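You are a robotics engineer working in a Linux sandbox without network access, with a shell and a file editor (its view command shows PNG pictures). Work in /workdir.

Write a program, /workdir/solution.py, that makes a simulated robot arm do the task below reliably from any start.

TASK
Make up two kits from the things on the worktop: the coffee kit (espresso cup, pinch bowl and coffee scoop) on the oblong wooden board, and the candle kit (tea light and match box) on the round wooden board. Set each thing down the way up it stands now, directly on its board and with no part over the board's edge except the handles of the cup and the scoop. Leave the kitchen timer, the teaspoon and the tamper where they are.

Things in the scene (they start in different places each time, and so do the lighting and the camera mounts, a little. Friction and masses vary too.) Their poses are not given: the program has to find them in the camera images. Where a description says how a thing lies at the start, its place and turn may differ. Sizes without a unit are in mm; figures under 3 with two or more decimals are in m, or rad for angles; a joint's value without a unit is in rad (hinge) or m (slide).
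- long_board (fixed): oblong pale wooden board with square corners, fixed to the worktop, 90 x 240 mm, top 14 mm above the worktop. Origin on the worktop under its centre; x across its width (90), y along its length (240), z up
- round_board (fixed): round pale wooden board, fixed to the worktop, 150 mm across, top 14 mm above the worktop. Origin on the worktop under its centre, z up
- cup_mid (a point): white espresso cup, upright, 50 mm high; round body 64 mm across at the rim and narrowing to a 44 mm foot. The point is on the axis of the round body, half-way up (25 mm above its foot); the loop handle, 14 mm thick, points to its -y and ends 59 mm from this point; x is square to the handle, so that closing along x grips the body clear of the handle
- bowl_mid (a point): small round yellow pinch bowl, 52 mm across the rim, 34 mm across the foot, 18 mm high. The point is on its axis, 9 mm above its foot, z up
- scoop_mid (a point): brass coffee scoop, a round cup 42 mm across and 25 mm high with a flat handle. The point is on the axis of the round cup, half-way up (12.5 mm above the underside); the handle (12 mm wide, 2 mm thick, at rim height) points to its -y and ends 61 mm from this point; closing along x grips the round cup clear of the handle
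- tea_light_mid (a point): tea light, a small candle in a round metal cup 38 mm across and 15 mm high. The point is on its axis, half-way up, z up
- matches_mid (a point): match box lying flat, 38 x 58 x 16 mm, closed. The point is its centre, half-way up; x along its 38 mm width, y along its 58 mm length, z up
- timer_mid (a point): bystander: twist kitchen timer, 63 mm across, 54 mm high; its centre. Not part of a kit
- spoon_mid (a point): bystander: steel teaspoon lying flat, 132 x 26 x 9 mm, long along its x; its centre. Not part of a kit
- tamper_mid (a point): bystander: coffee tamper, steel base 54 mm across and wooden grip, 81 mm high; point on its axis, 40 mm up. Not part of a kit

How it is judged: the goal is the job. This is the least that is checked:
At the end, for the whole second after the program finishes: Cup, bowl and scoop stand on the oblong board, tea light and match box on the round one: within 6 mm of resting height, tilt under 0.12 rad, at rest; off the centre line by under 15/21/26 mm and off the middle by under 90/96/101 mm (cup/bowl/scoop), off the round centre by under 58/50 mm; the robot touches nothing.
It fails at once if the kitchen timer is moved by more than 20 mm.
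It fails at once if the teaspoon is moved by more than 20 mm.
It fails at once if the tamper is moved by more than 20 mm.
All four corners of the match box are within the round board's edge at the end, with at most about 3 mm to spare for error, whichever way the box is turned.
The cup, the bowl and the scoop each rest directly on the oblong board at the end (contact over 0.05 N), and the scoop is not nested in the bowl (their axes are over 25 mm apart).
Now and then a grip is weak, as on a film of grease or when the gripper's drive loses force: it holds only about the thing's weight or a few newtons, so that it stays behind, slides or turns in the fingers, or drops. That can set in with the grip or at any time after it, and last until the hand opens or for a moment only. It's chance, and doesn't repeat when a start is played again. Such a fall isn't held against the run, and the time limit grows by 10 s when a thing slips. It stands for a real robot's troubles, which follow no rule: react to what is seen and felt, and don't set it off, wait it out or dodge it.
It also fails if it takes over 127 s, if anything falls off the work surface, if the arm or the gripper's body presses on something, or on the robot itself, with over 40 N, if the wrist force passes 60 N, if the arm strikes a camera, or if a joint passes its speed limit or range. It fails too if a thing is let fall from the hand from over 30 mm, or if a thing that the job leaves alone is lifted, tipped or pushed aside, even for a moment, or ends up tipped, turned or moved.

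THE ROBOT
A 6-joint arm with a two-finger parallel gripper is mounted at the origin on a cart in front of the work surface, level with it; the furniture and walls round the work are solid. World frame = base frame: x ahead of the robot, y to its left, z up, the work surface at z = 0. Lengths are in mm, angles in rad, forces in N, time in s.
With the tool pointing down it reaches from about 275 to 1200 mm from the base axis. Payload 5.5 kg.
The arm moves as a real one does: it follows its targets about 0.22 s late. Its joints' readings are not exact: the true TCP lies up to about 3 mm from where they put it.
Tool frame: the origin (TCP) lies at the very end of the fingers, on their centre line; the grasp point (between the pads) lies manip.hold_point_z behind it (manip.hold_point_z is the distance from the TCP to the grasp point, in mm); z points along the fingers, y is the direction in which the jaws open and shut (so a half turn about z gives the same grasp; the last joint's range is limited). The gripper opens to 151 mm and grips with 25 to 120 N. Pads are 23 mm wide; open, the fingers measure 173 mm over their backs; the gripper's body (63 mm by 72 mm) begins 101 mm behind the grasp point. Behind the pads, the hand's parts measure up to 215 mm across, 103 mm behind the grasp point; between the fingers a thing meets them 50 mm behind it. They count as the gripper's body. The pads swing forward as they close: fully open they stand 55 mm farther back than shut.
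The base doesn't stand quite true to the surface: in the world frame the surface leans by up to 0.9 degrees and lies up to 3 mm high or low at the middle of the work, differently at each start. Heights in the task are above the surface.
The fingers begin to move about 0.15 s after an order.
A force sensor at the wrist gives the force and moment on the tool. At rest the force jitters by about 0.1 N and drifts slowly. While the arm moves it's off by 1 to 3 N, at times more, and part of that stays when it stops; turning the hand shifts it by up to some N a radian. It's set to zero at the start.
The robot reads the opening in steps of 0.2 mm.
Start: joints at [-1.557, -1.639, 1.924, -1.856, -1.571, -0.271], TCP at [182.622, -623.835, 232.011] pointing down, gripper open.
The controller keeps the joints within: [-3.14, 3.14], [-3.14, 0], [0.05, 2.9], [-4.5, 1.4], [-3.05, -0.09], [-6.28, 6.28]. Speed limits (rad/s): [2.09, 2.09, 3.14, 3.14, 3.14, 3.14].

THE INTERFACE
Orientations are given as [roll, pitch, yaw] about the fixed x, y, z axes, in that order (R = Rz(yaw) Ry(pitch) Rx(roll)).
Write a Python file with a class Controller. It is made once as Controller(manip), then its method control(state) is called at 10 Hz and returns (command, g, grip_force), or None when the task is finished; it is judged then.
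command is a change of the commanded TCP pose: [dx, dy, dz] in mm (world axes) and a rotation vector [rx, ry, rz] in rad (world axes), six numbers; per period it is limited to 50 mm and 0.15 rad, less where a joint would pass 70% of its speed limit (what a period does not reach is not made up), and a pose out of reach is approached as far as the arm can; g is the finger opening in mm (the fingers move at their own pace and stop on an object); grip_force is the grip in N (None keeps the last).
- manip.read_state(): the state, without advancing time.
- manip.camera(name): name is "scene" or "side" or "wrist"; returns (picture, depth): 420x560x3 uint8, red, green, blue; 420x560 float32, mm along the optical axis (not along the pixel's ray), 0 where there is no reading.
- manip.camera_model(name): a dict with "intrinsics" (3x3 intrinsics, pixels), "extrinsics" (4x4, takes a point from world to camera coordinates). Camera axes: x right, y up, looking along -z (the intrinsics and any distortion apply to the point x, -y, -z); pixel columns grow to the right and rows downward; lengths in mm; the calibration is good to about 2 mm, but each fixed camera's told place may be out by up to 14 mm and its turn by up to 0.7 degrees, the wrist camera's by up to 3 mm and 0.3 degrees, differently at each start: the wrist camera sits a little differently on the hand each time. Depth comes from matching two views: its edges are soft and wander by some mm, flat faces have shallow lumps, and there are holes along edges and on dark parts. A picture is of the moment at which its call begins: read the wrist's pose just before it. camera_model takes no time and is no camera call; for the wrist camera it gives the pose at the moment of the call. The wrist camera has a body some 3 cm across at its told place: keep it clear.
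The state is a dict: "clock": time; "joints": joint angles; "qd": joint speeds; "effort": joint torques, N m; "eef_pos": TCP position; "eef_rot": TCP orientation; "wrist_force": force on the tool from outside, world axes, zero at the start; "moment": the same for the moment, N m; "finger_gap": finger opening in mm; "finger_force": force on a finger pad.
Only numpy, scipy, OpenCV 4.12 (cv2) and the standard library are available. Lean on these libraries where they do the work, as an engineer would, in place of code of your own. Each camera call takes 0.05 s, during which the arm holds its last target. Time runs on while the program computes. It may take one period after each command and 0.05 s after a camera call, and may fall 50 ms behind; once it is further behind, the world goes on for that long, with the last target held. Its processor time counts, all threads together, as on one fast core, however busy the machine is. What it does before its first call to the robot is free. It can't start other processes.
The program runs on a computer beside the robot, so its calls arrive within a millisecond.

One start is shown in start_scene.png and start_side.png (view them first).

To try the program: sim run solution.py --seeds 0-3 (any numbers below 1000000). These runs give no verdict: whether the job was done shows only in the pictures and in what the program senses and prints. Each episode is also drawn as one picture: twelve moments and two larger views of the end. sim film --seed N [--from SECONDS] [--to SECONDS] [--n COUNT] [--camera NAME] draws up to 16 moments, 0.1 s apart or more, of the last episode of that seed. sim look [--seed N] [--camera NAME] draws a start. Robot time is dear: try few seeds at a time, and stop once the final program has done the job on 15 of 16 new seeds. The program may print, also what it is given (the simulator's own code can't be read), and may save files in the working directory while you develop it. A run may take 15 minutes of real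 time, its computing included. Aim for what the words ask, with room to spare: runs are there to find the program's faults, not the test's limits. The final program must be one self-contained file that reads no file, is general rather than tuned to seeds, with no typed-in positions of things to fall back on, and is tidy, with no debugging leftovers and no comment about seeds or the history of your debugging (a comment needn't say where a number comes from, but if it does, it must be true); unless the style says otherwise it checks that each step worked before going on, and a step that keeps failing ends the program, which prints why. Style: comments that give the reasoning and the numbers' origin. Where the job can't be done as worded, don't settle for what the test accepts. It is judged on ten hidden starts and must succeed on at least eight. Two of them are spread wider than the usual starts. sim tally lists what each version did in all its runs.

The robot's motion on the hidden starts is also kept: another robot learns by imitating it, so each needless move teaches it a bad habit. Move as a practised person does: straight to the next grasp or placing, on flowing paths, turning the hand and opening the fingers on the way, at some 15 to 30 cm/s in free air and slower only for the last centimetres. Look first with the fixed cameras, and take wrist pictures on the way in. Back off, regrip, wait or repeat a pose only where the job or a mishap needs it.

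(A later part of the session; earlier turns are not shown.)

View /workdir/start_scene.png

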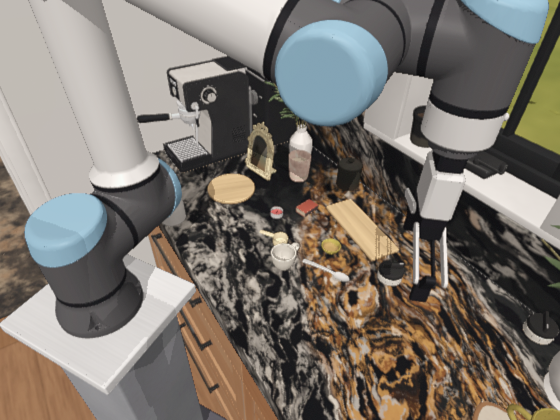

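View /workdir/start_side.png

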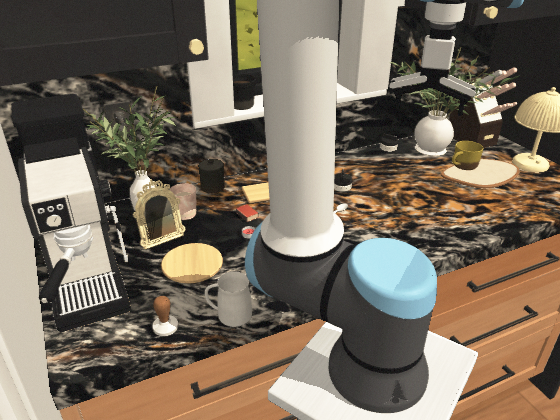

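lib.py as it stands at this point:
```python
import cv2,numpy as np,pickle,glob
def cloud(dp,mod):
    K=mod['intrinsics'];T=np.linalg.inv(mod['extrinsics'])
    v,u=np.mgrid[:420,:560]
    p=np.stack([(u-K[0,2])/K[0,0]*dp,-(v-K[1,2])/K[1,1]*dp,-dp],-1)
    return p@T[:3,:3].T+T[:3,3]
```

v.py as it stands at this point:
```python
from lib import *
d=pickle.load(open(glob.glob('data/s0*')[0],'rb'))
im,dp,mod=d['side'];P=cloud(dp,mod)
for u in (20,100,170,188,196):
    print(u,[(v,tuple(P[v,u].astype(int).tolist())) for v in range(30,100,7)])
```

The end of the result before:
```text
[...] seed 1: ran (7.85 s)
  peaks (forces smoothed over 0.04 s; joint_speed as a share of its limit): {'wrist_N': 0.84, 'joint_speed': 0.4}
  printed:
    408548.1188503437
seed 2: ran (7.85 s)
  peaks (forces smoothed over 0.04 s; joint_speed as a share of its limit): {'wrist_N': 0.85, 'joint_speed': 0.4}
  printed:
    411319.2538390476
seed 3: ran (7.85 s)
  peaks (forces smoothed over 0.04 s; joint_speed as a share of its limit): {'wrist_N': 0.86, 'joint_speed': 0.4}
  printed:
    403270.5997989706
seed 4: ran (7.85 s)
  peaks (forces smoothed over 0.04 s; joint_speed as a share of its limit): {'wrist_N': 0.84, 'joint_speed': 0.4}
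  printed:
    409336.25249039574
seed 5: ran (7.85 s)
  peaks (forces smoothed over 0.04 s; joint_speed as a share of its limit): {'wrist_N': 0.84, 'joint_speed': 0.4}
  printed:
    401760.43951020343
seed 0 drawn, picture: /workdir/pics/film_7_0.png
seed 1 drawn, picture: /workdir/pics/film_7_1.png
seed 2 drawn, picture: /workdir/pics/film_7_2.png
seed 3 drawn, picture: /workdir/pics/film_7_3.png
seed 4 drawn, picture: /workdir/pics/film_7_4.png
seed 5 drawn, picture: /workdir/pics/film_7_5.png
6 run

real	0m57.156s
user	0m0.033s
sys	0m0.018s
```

```bash
cd /workdir/data; i=0; for n in 411090 408548 411319 403270 409336 401760; do [ -f p_$n.pkl ] && mv p_$n.pkl probe$i.pkl; i=$((i+1)); done; ls; cd ..; cat > v.py <<'E'
from lib import *
pics,log=pickle.load(open('data/probe5.pkl','rb'))
rows=[]
for n,im,dp,mod,st in [pics[i] for i in (4,5,8)]:
    P=cloud(dp,mod)
    z=cv2.applyColorMap(np.clip((P[...,2]+10)*255/70,0,255).astype('u1'),cv2.COLORMAP_TURBO);z[dp==0]=0
    rows.append(np.vstack([im[...,::-1],z]))
cv2.imwrite('b.png',np.vstack([np.hstack(rows),np.hstack([pics[i][1][...,::-1] for i in (6,7,10)])]))
np.set_printoptions(precision=2,suppress=True,linewidth=200)
for st,c,r in log: print(round(st['clock'],2),c,st['eef_pos'],round(st['eef_rot'][2],3),round(st['finger_gap'],1),round(st['finger_force'],1),st['wrist_force'])
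E
python3 v.py
```

View /workdir/b.png

```text
probe0.pkl
probe1.pkl
probe2.pkl
probe3.pkl
probe4.pkl
probe5.pkl
s0_865.pkl
0.0 [ 183.94 -621.66  231.73   -1.28] [ 182.63 -623.84  232.01] -1.286 150.7 0.0 [0. 0. 0.]
0.25 [ 187.68 -615.48  230.92   -1.27] [ 182.7  -623.75  232.01] -1.286 150.7 0.0 [-0.11 -0.49  0.02]
0.35 [ 193.54 -605.78  229.64   -1.26] [ 183.23 -622.86  231.9 ] -1.284 146.3 0.0 [-0.41 -0.29  0.12]
0.45 [ 201.23 -593.06  227.97   -1.24] [ 185.09 -619.78  231.47] -1.279 134.4 0.0 [-0.65 -0.59  0.3 ]
0.55 [ 210.42 -577.85  225.98   -1.21] [ 188.76 -613.77  230.68] -1.27 118.7 0.0 [-0.67 -0.86  0.11]
0.65 [ 220.84 -560.62  223.71   -1.19] [ 194.33 -604.68  229.52] -1.256 100.0 0.0 [-0.19 -0.32  0.11]
0.75 [ 232.16 -541.89  221.25   -1.16] [ 201.68 -592.71  227.98] -1.237 81.0 0.0 [-0.43 -0.27 -0.31]
0.85 [ 244.08 -522.15  218.66   -1.13] [ 210.54 -578.28  226.15] -1.214 80.1 0.0 [ 0.43 -0.62 -0.49]
0.95 [ 256.31 -501.92  216.01   -1.09] [ 220.65 -561.8   224.05] -1.188 80.1 0.0 [-0.35  0.2   0.61]
1.05 [ 268.54 -481.68  213.35   -1.06] [ 231.71 -543.74  221.71] -1.159 80.1 0.0 [-1.54 -0.1   0.33]
1.15 [ 280.47 -461.95  210.76   -1.03] [ 243.4  -524.59  219.22] -1.129 80.1 0.0 [-0.43 -0.07  1.78]
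1.25 [ 291.79 -443.22  208.3    -1.  ] [ 255.41 -504.87  216.64] -1.097 80.1 0.0 [-1.01  0.03  0.57]
1.35 [ 302.2  -425.99  206.04   -0.97] [ 267.43 -485.05  214.02] -1.066 80.1 0.0 [-0.37 -0.08 -0.68]
1.45 [ 311.4  -410.77  204.04   -0.95] [ 279.15 -465.67  211.45] -1.035 80.1 0.0 [ 0.89 -0.4  -0.25]
1.55 [ 319.08 -398.06  202.37   -0.93] [ 290.26 -447.21  208.99] -1.006 80.1 0.0 [ 0.47  0.31 -0.54]
1.65 [ 324.95 -388.36  201.1    -0.91] [ 300.49 -430.19  206.75] -0.979 80.1 0.0 [ 0.44  1.12 -0.21]
1.75 [ 328.69 -382.17  200.29   -0.9 ] [ 309.49 -415.03  204.71] -0.955 80.1 0.0 [-0.18 -0.16  1.03]
1.85 [ 330.  -380.   200.    -0.9] [ 317.01 -402.32  203.  ] -0.935 80.1 0.0 [ 0.85  0.23 -0.62]
1.95 [ 330.  -380.   200.    -0.9] [ 322.73 -392.55  201.69] -0.92 80.1 0.0 [0.11 0.4  0.22]
2.1 [ 330.  -380.   200.    -0.9] [ 327.63 -384.1   200.55] -0.907 80.1 0.0 [0.5  0.1  0.26]
2.2 [ 330.  -380.   200.    -0.9] [ 328.98 -381.78  200.24] -0.903 80.1 0.0 [-0.09  0.24 -0.09]
2.3 [ 330.  -380.   200.    -0.9] [ 329.56 -380.75  200.11] -0.901 80.1 0.0 [ 0.01 -0.17  0.18]
2.4 [ 330.  -380.   200.    -0.9] [ 329.81 -380.32  200.04] -0.9 80.1 0.0 [-0.08 -0.39  0.23]
2.5 [ 330.  -380.   200.    -0.9] [ 329.92 -380.12  200.01] -0.9 80.1 0.0 [ 0.02 -0.14  0.19]
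2.6 [ 331.57 -377.64  198.23   -0.89] [ 329.97 -380.05  200.01] -0.9 80.1 0.0 [ 0.03 -0.25  0.07]
2.75 [ 335.93 -371.11  193.33   -0.87] [ 330.05 -379.94  199.94] -0.9 80.1 0.0 [-0.25 -0.39  0.22]
2.85 [ 342.5  -361.25  185.94   -0.84] [ 330.75 -378.98  199.24] -0.896 73.7 0.0 [-0.34 -0.59  0.21]
2.95 [ 350.74 -348.89  176.67   -0.8 ] [ 332.97 -375.78  196.8 ] -0.885 65.1 0.0 [ 0.01 -0.89  0.66]
3.05 [ 360.09 -334.86  166.15   -0.75] [ 337.19 -369.65  192.16] -0.865 65.1 0.0 [-0.3  -0.99 -0.14]
3.15 [ 370.  -320.   155.    -0.7] [ 343.33 -360.62  185.31] -0.834 65.1 0.0 [-0.63 -1.63  0.51]
3.25 [ 379.91 -305.14  143.85   -0.65] [ 351.09 -349.24  176.71] -0.796 65.1 0.0 [-0.46 -0.37  1.7 ]
3.35 [ 389.26 -291.11  133.33   -0.6 ] [ 359.97 -336.18  166.83] -0.753 65.1 0.0 [ 0.3  -0.07  0.8 ]
3.45 [ 397.5  -278.75  124.06   -0.56] [ 369.4  -322.17  156.26] -0.706 65.1 0.0 [-1.37 -0.71  0.25]
3.55 [ 404.07 -268.89  116.67   -0.53] [ 378.86 -308.    145.55] -0.659 65.1 0.0 [ 0.37 -0.86  0.03]
3.65 [ 408.43 -262.36  111.77   -0.51] [ 387.78 -294.5   135.48] -0.614 65.1 0.0 [-0.04  1.14 -1.12]
3.75 [ 410.  -260.   110.    -0.5] [ 395.63 -282.55  126.59] -0.574 65.1 0.0 [ 0.59 -0.35 -0.57]
3.85 [ 410.  -260.   110.    -0.5] [ 401.8  -272.83  119.38] -0.542 65.1 0.0 [ 0.46 -0.34 -1.23]
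3.95 [ 410.  -260.   110.    -0.5] [ 405.93 -266.28  114.61] -0.521 65.1 0.0 [-0.04  0.42 -0.21]
4.05 [ 410.  -260.   110.    -0.5] [ 408.15 -262.75  112.  ] -0.509 65.1 0.0 [ 0.55 -0.14  0.15]
4.15 [ 410.  -260.   110.    -0.5] [ 409.19 -261.16  110.84] -0.504 65.1 0.0 [-0.15 -0.23 -0.17]
4.25 [ 410.  -260.   110.    -0.5] [ 409.66 -260.48  110.34] -0.502 65.1 0.0 [-0.01 -0.04  0.08]
4.35 [ 410.  -260.   110.    -0.5] [ 409.85 -260.2   110.14] -0.501 65.1 0.0 [-0.02 -0.2   0.16]
4.45 [ 410.2  -259.21  109.61   -0.52] [ 409.94 -260.09  110.06] -0.5 65.1 0.0 [-0.02 -0.13  0.18]
4.7 [ 410.74 -257.04  108.52   -0.57] [ 409.99 -259.99  110.  ] -0.501 65.1 0.0 [-0.13 -0.42  0.27]
4.8 [ 411.56 -253.75  106.88   -0.66] [ 410.1  -259.66  109.84] -0.51 58.6 0.0 [-0.28 -0.43 -0.44]
4.9 [ 412.59 -249.63  104.81   -0.76] [ 410.38 -258.57  109.29] -0.537 42.6 0.0 [-0.28  0.09 -0.28]
5.0 [ 413.76 -244.95  102.48   -0.88] [ 410.9  -256.51  108.25] -0.589 26.7 0.0 [-0.65 -0.11 -0.46]
5.1 [ 415. -240.  100.   -1.] [ 411.67 -253.48  106.74] -0.664 10.8 0.0 [0.1  0.88 0.07]
5.2 [ 416.24 -235.05   97.52   -1.12] [ 412.63 -249.66  104.83] -0.76 0.0 0.0 [ 0.35 -0.46  0.15]
5.3 [ 417.41 -230.37   95.19   -1.24] [ 413.74 -245.29  102.64] -0.869 0.0 0.0 [ 0.43 -0.89 -0.64]
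5.4 [ 418.44 -226.25   93.12   -1.34] [ 414.91 -240.6   100.29] -0.986 0.0 0.0 [ 0.34  0.16 -0.37]
5.5 [ 419.26 -222.96   91.48   -1.43] [ 416.08 -235.86   97.92] -1.104 -0.0 0.0 [-0.21  0.26  0.03]
5.6 [ 419.8  -220.79   90.39   -1.48] [ 417.2  -231.37   95.68] -1.215 -0.0 0.0 [ 0.9   0.16 -0.51]
5.7 [ 420.  -220.    90.    -1.5] [ 418.17 -227.39   93.68] -1.314 -0.0 0.0 [ 0.36 -0.27  0.  ]
5.8 [ 420.  -220.    90.    -1.5] [ 418.95 -224.21   92.1 ] -1.394 0.0 0.0 [ 0.05 -0.28  0.56]
5.9 [ 420.  -220.    90.    -1.5] [ 419.46 -222.05   91.01] -1.447 0.0 0.0 [-0.05 -0.09  0.29]
6.0 [ 420.  -220.    90.    -1.5] [ 419.75 -220.91   90.44] -1.476 0.0 0.0 [ 0.24 -0.21 -0.02]
6.1 [ 420.  -220.    90.    -1.5] [ 419.89 -220.38   90.19] -1.489 0.0 0.0 [ 0.06 -0.03 -0.05]
6.2 [ 420.  -220.    90.    -1.5] [ 419.95 -220.16   90.08] -1.496 0.0 0.0 [-0.06 -0.27 -0.09]
6.3 [ 420.  -220.    90.    -1.5] [ 419.98 -220.07   90.03] -1.498 0.0 0.0 [ 0.01 -0.19 -0.07]
```

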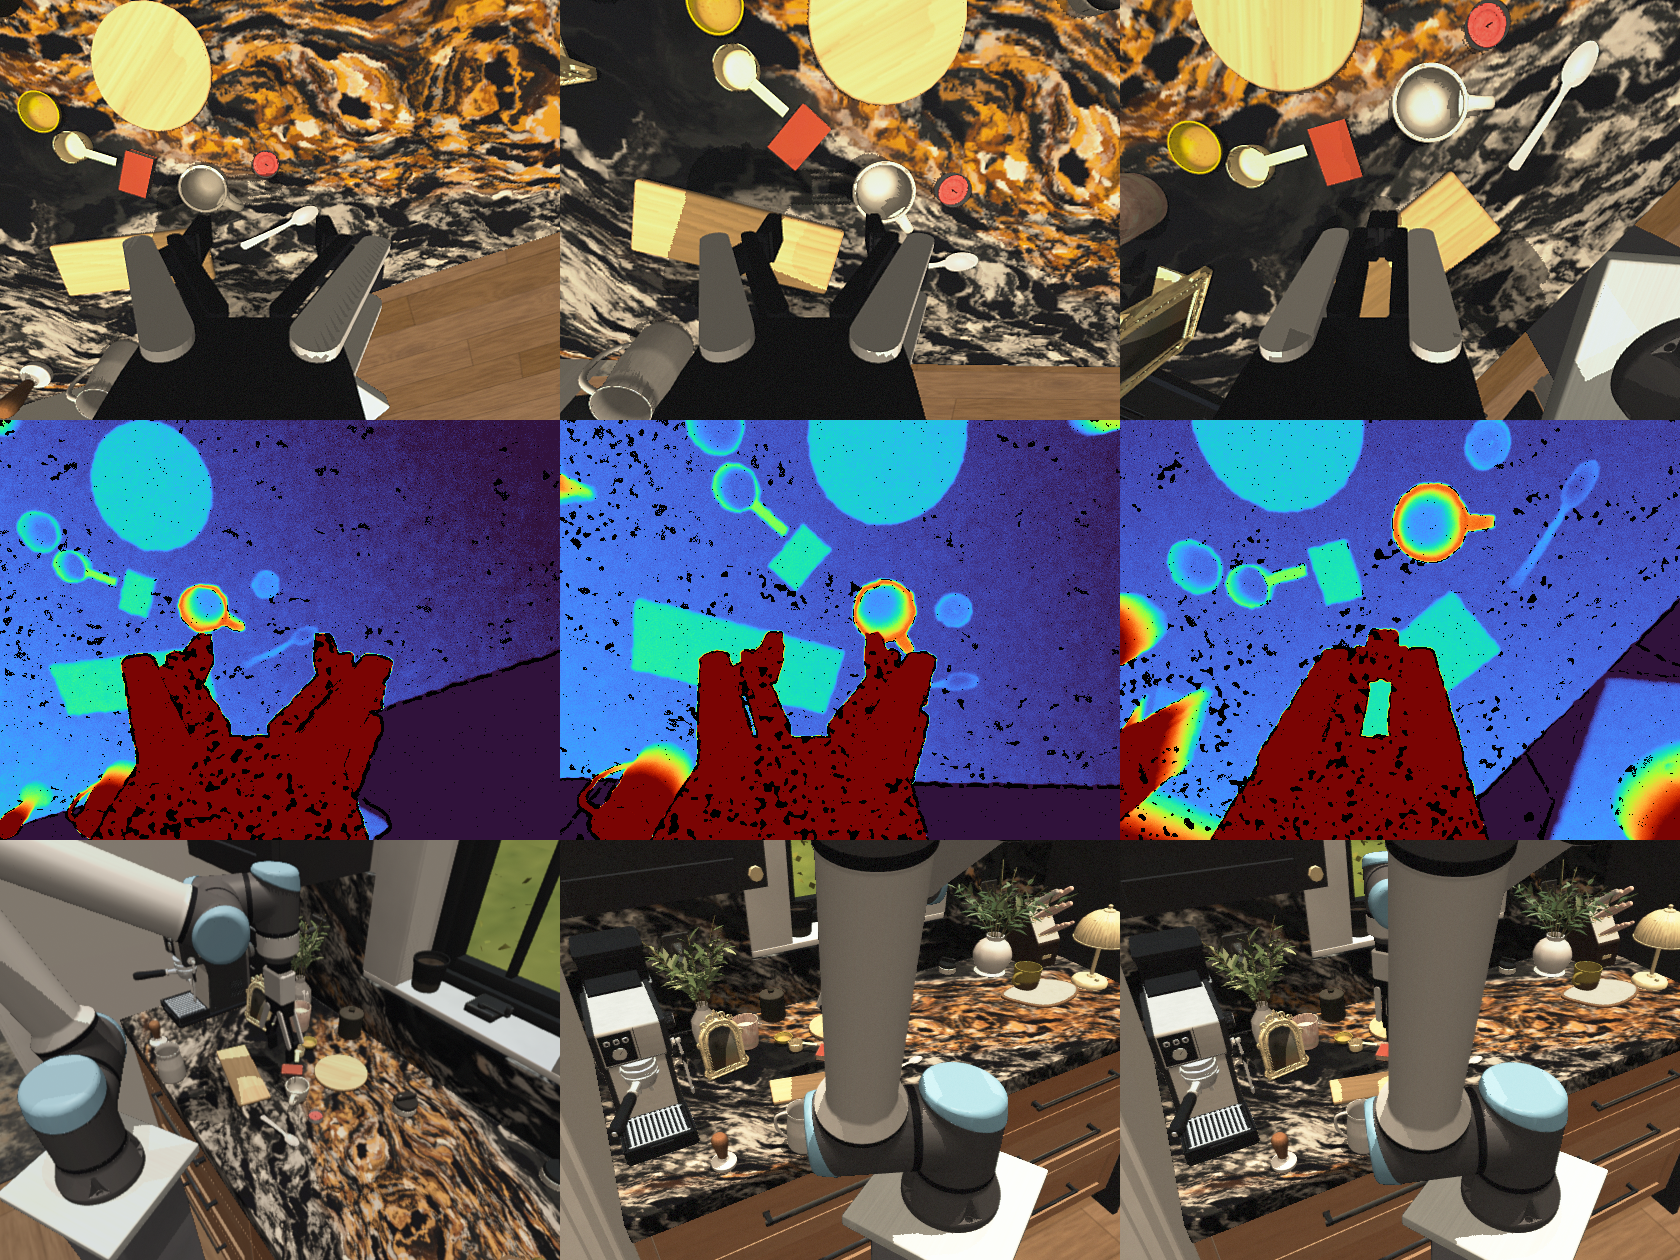

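```bash
cd /workdir; cat >> lib.py <<'E'
from scipy.spatial.transform import Rotation as R
np.set_printoptions(precision=2,suppress=True,linewidth=200)
def plane(P,ok):
    Q=P[ok&(abs(P[...,2])<40)&(P[...,0]>230)&(P[...,0]<700)&(P[...,1]>-650)&(P[...,1]<200)][::5]
    A=np.c_[Q[:,:2]-[450,-250],np.ones(len(Q))];k=np.ones(len(Q),bool)
    for t in(12,7,4,3,3):
        c=np.linalg.lstsq(A[k],Q[k,2],rcond=None)[0];k=abs(A@c-Q[:,2])<t
    return c,np.std((A@c-Q[:,2])[k])
E
cat > v.py <<'E'
from lib import *
pics,log=pickle.load(open('data/probe5.pkl','rb'))
out=[]
for i in (2,4,5,8):
    n,im,dp,mod,st=pics[i]
    good=(cv2.dilate(dp,np.ones((3,3)))-dp<6)&(dp>0)
    P=(cloud(dp,mod)[good]-st['eef_pos'])@R.from_euler('xyz',st['eef_rot']).as_matrix()
    P=P[(P[:,2]<10)&(abs(P[:,0])<50)]
    a=np.zeros((600,720,3),'u1')
    for y in range(-120,121,20): cv2.line(a,(360+3*y,0),(360+3*y,600),(70,70,70));cv2.putText(a,str(y),(360+3*y,10),0,.4,(255,255,255))
    for z in range(-180,1,20): cv2.line(a,(0,570+3*z),(720,570+3*z),(70,70,70));cv2.putText(a,str(z),(0,570+3*z),0,.4,(255,255,255))
    col=cv2.applyColorMap(np.clip(P[:,0]*6,0,255).astype('u1')[:,None],cv2.COLORMAP_TURBO)[:,0]
    for p,c in zip(P,col): cv2.circle(a,(int(360+3*p[1]),int(570+3*p[2])),1,c.tolist(),-1)
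    out.append(a);print('gap',st['finger_gap'],'tip',np.percentile(P[:,2],99.97))
    for z in range(0,-150,-10):
        q=P[(P[:,2]<z)&(P[:,2]>z-10)]
        if len(q)>5: print('  ',z,np.percentile(q[:,1],[.5,99.5]),np.percentile(q[:,0],98).round(1))
cv2.imwrite('a.png',np.vstack([np.hstack(out[:2]),np.hstack(out[2:])]))
out=[]
for s in range(6):
    pics,log=pickle.load(open(f'data/probe{s}.pkl','rb'))
    a=np.zeros((467,667,3),'u1');hi=[]
    for i in (1,0,4,5,6,8):
        n,im,dp,mod,st=pics[i];P=cloud(dp,mod);c,sd=plane(P,dp>0);print(s,n,c*[1000,1000,1],round(sd,2))
        P[...,2]-=(P[...,:2]-[450,-250])@c[:2]+c[2]
        good=(cv2.dilate(dp,np.ones((3,3)))-dp<16)&(dp>0)
        Q=P[good];C=im[good][:,::-1]
        ii=((850-Q[:,0])/1.5).astype(int);jj=((300-Q[:,1])/1.5).astype(int);k=(ii>=0)&(ii<467)&(jj>=0)&(jj<667)
        if i in(0,1,4):
            m=k&(Q[:,2]<190)&(Q[:,2]>-20);a[ii[m],jj[m]]=C[m]
        if i in(0,1,6):
            m=k&(Q[:,2]>430);hi.append((ii[m],jj[m],{0:(0,255,0),1:(0,0,255),6:(255,0,0)}[i]))
            m=m&(Q[:,0]>570)&(Q[:,0]<700)&(Q[:,1]>-110)&(Q[:,1]<100)
            if m.sum():print('   cab bottom',np.percentile(Q[m,2],1))
    for ii,jj,c in hi[::-1]:a[ii,jj]=c
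    out.append(a)
cv2.imwrite('b.png',np.vstack([np.hstack(out[:3]),np.hstack(out[3:])]))
E
python3 v.py
```

View /workdir/a.png

View /workdir/b.png

```text
gap 150.72 tip -29.613664894831008
   -10 [-100.76  105.58] -5.1
   -20 [-94.56 105.22] 2.1
   -30 [-115.99  105.98] 1.6
   -40 [-111.34   78.53] 10.3
   -50 [-107.31  109.45] 14.6
   -60 [-96.73  83.85] 15.2
   -70 [-128.27  128.26] 15.2
   -80 [-139.22  135.86] 15.3
   -90 [-133.37  128.24] 16.6
   -100 [-110.7   117.59] 16.7
   -110 [-106.27  105.13] 23.8
   -120 [-102.94  104.7 ] 23.9
   -130 [-89.83  91.52] 24.1
   -140 [-62.77  63.36] 24.1
gap 80.064 tip -2.715707847466854
   0 [-71.68  41.83] 2.8
   -10 [-63.84  55.4 ] 15.1
   -20 [-50.84  50.66] 15.0
   -30 [-73.36  82.68] 15.3
   -40 [-65.43  84.51] 15.0
   -50 [-69.56  75.93] 16.4
   -60 [-71.75  75.33] 20.7
   -70 [-72.25  70.41] 24.0
   -80 [-67.02  68.55] 24.1
   -90 [-62.6   63.58] 23.9
   -100 [-56.34  58.07] 24.0
   -110 [-51.07  52.63] 24.0
   -120 [-45.91  47.17] 24.0
   -130 [-39.58  41.44] 24.1
   -140 [-34.26  35.23] 24.1
gap 65.08800000000001 tip 0.44041841245555075
   0 [-49.95  46.41] 13.9
   -10 [-51.3   40.41] 15.3
   -20 [-38.84  40.93] 15.6
   -30 [-74.04  64.4 ] 15.3
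   -40 [-67.58  71.49] 15.2
   -50 [-76.44  69.7 ] 16.9
   -60 [-58.74  66.36] 23.4
   -70 [-63.19  63.62] 24.0
   -80 [-58.18  60.22] 23.9
   -90 [-54.14  55.61] 23.9
   -100 [-50.48  51.78] 23.9
   -110 [-48.14  47.09] 24.0
   -120 [-42.55  43.04] 24.0
   -130 [-38.39  38.8 ] 24.1
   -140 [-32.84  34.09] 24.1
gap 0.0 tip -4.159524466327735
   0 [-3.95  6.99] 14.9
   -10 [-14.7   9.9] 14.9
   -20 [-12.84   9.89] 15.3
   -30 [-8.19  9.73] 15.3
   -40 [-25.47  26.19] 17.2
   -50 [-24.96  32.84] 21.8
   -60 [-32.32  31.88] 23.7
   -70 [-37.27  31.96] 24.0
   -80 [-39.36  32.89] 24.0
   -90 [-29.79  31.31] 24.1
   -100 [-30.78  33.21] 24.0
   -110 [-31.02  31.44] 24.1
   -120 [-31.14  34.57] 24.1
   -130 [-31.09  33.59] 24.1
   -140 [-31.89  32.29] 24.1
0 side [ 20.43   6.02 -12.05] 1.75
   cab bottom 466.00731661899226
0 scene [-4.47 18.57  7.44] 1.54
0 wrist [ 4.09 16.6   5.01] 0.91
0 wrist [ 1.3  17.88  3.53] 0.82
0 scene [-5.98 18.89  7.24] 1.5
   cab bottom 474.9519240470189
0 wrist [ 4.34 14.77  3.32] 0.8
1 side [-4.66 -5.13 -6.78] 1.64
   cab bottom 471.78655878639387
1 scene [-7.98  7.09 -3.65] 1.5
1 wrist [-10.52   5.75   1.69] 0.9
1 wrist [-12.75   6.3    0.39] 0.83
1 scene [-8.59  8.23 -3.4 ] 1.54
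   cab bottom 467.0322382017026
1 wrist [-11.13   5.64   0.16] 0.8
2 side [17.17 16.51 -1.59] 1.6
   cab bottom 469.75142957227166
2 scene [ 9.03 20.19 -2.35] 1.51
2 wrist [ 2.68 13.48  1.34] 0.91
2 wrist [ 1.88 13.39  0.49] 0.83
2 scene [ 6.45 22.04 -2.47] 1.51
   cab bottom 458.73081585656865
2 wrist [ 0.56 15.12  0.17] 0.8
3 side [20.63 -7.25  9.07] 1.63
   cab bottom 468.80250888959785
3 scene [20.25  1.64 -2.77] 1.51
3 wrist [17.81 11.38  0.95] 0.92
3 wrist [15.1  12.05 -0.33] 0.83
3 scene [21.55  0.37 -2.64] 1.52
   cab bottom 475.7140265822952
3 wrist [17.4  10.87 -0.58] 0.79
4 side [ 11.63   0.31 -12.71] 1.66
   cab bottom 466.38724103149974
4 scene [-12.73  -2.77   5.86] 1.53
4 wrist [-6.84  4.05  1.05] 0.92
4 wrist [-9.33  4.42 -0.02] 0.82
4 scene [-13.26  -2.66   6.05] 1.5
   cab bottom 463.78300748877285
4 wrist [-7.46  4.04 -0.22] 0.81
5 side [ 8.77 16.69 -4.99] 1.61
   cab bottom 475.5672803573378
5 scene [-1.15  8.31 -0.65] 1.53
5 wrist [ 1.18 17.11 -1.82] 0.92
5 wrist [ 0.22 17.37 -2.54] 0.83
5 scene [-1.58  7.78 -0.63] 1.52
   cab bottom 471.12627112980425
5 wrist [-0.47 17.59 -2.68] 0.83
```

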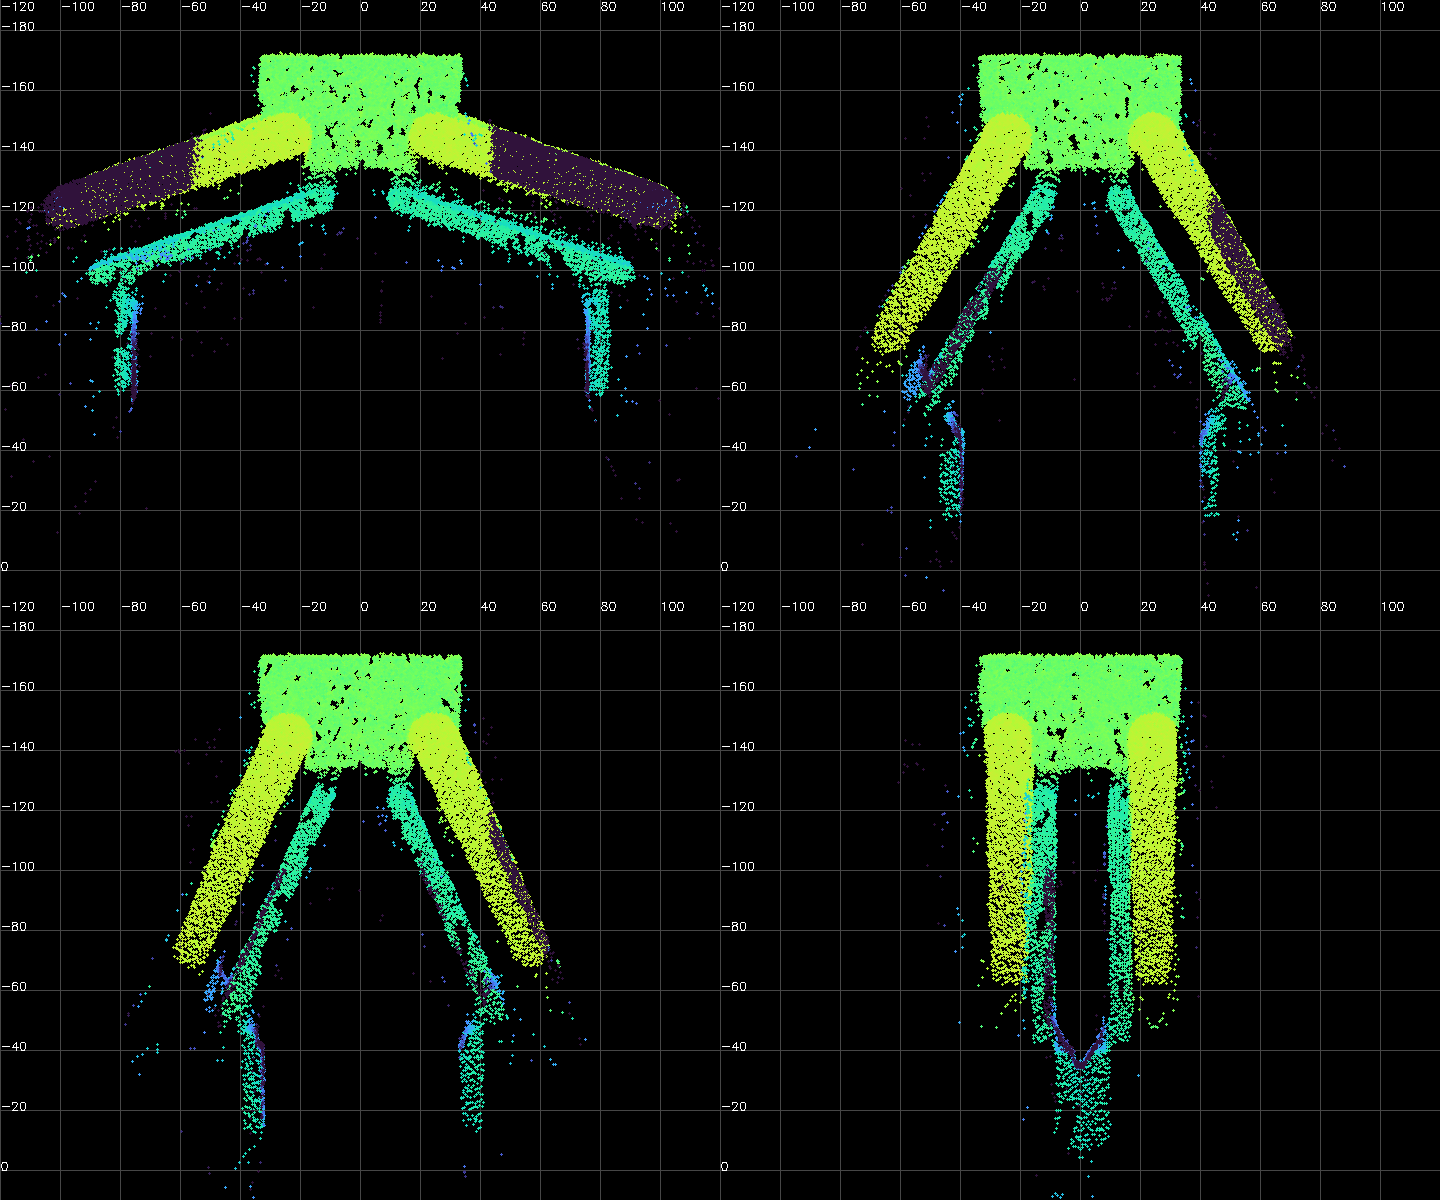

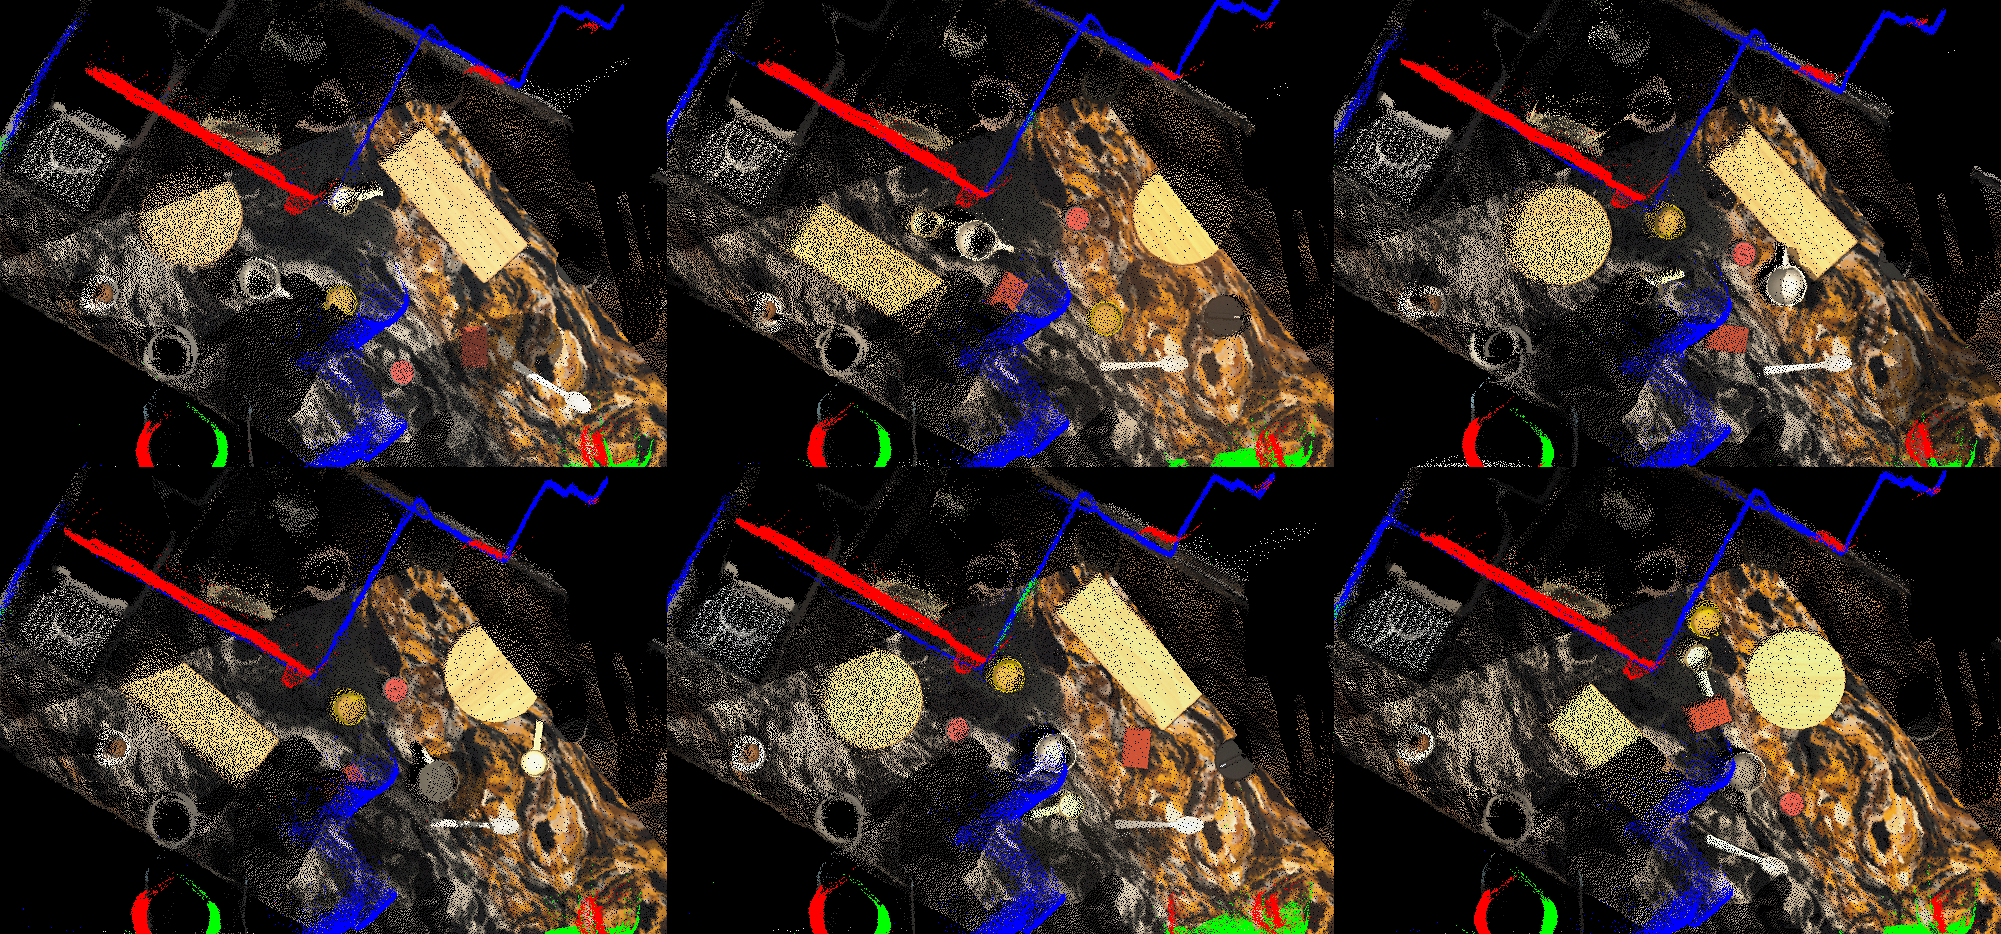

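```bash
cd /workdir; cat > probe0.py <<'E'
import pickle
class Controller:
    def __init__(s, manip): s.m=manip
    def control(s, st):
        pics=[]
        for n in('scene','side','wrist'):
            st=s.m.read_state(); mod=s.m.camera_model(n); im,dp=s.m.camera(n); pics.append((n,im,dp,mod,st))
        f='/workdir/data/t_%d.pkl'%(abs(pics[0][3]['extrinsics'][0,3])*1000)
        pickle.dump((pics,[]),open(f,'wb')); print('FILE',f)
E
sim run probe0.py --seeds 6-23 | awk '/^seed .*ran/{s=$2;sub(":","",s)} /FILE/{system("mv "$2" data/probe"s".pkl")}'; ls data
cat > v.py <<'E'
from lib import *
from scipy.optimize import least_squares
pics,log=pickle.load(open('data/probe5.pkl','rb'))
n,im,dp,mod,st=pics[8];P=cloud(dp,mod);c,sd=plane(P,dp>0);P[...,2]-=(P[...,:2]-[450,-250])@c[:2]+c[2]
out=[]
for (u,v),r,h in (((310,103),31,50),((75,146),25,18),((130,165),20,25),((367,24),18,15),((215,152),30,16)):
    c0=np.median(P[v-2:v+3,u-2:u+3,:2].reshape(-1,2),0);Q=P[dp>0];C=im[dp>0]
    for _ in range(3):
        q=Q[(np.linalg.norm(Q[:,:2]-c0,axis=1)<r+8)];q=q[q[:,2]>np.percentile(q[:,2],97)*.8]
        c0=least_squares(lambda c:np.linalg.norm(q[:,:2]-c,axis=1)-r,c0,loss='cauchy').x if h>16 else q[:,:2].mean(0)
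    a=np.zeros((440,560,3),'u1')
    for x in range(0,70,10):cv2.line(a,(8*x,0),(8*x,440),(70,70,70));cv2.line(a,(0,420-8*x),(560,420-8*x),(70,70,70))
    rr=np.linalg.norm(Q[:,:2]-c0,axis=1)
    for x,z,cc in zip(rr[rr<68],Q[rr<68,2],C[rr<68]):cv2.circle(a,(int(8*x),int(420-8*z)),1,np.maximum(cc[::-1],50).tolist(),-1)
    out.append(a)
out.append(a*0)
cv2.imwrite('a.png',np.vstack([np.hstack(out[:3]),np.hstack(out[3:])]))
out=[]
for s in range(24):
    pics,log=pickle.load(open(f'data/probe{s}.pkl','rb'))
    n,im,dp,mod,st=pics[0];P=cloud(dp,mod);c,sd=plane(P,dp>0);P[...,2]-=(P[...,:2]-[450,-250])@c[:2]+c[2]
    z=cv2.applyColorMap(np.clip((P[...,2]+5)*255/40,0,255).astype('u1'),cv2.COLORMAP_TURBO);z[dp==0]=0
    out.append(cv2.resize(np.vstack([im[160:310,170:430,::-1],z[160:310,170:430]]),None,fx=1.25,fy=1.25))
    n,im,dp,mod,st=pics[2]
    T=np.eye(4);T[:3,:3]=R.from_euler('xyz',st['eef_rot']).as_matrix();T[:3,3]=st['eef_pos']
    Q=((cloud(dp,mod)-T[:3,3])@T[:3,:3])[dp>0]
    b=Q[(Q[:,2]<-156)&(abs(Q[:,1])<45)&(Q[:,0]>10)]
    l=Q[(abs(Q[:,1])>30)&(abs(Q[:,1])<40)&(Q[:,0]>np.median(b[:,0])+1.5)&(Q[:,2]<-100)]
    print(s,(np.linalg.inv(T)@np.linalg.inv(mod['extrinsics']))[:3,3],np.median(b[:,0]).round(1),np.percentile(b[:,1],[2,98]).mean().round(1),np.median(l[:,2]).round(1))
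cv2.imwrite('b.png',np.vstack([np.hstack(out[i:i+6]) for i in range(0,24,6)]))
E
python3 v.py
```

View /workdir/a.png

View /workdir/b.png

```text
probe0.pkl
probe1.pkl
probe10.pkl
probe11.pkl
probe12.pkl
probe13.pkl
probe14.pkl
probe15.pkl
probe16.pkl
probe17.pkl
probe18.pkl
probe19.pkl
probe2.pkl
probe20.pkl
probe21.pkl
probe22.pkl
probe23.pkl
probe3.pkl
probe4.pkl
probe5.pkl
probe6.pkl
probe7.pkl
probe8.pkl
probe9.pkl
s0_865.pkl
0 [  92.63   12.66 -223.4 ] 15.8 0.7 -146.8
1 [  92.63   12.67 -223.4 ] 16.3 -2.5 -146.1
2 [  92.62   12.67 -223.39] 15.4 -0.2 -145.7
3 [  92.63   12.66 -223.4 ] 17.7 -0.2 -146.8
4 [  92.62   12.66 -223.39] 17.7 -0.5 -143.3
5 [  92.62   12.66 -223.41] 19.3 0.1 -144.2
6 [  92.63   12.67 -223.39] 17.3 0.5 -147.6
7 [  92.62   12.67 -223.38] 17.4 -1.7 -146.1
8 [  92.63   12.67 -223.4 ] 16.8 -1.7 -146.3
9 [  92.62   12.66 -223.4 ] 16.8 0.7 -146.1
10 [  92.63   12.67 -223.41] 15.3 -2.2 -144.1
11 [  92.62   12.67 -223.4 ] 14.8 0.1 -144.6
12 [  92.62   12.67 -223.39] 18.4 -0.7 -147.5
13 [  92.62   12.67 -223.39] 17.2 0.9 -147.0
14 [  92.63   12.66 -223.39] 16.0 0.5 -146.4
15 [  92.62   12.67 -223.4 ] 18.2 -3.1 -147.3
16 [  92.62   12.66 -223.39] 16.3 -1.1 -147.4
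17 [  92.62   12.67 -223.4 ] 19.5 -1.1 -147.7
18 [  92.62   12.66 -223.4 ] 15.8 0.2 -147.8
19 [  92.62   12.67 -223.39] 16.4 -2.0 -145.6
20 [  92.62   12.66 -223.4 ] 17.9 -0.2 -146.9
21 [  92.62   12.67 -223.4 ] 18.3 -0.6 -146.4
22 [  92.62   12.68 -223.41] 15.8 -0.3 -144.6
23 [  92.62   12.66 -223.38] 16.9 -0.2 -147.9
```

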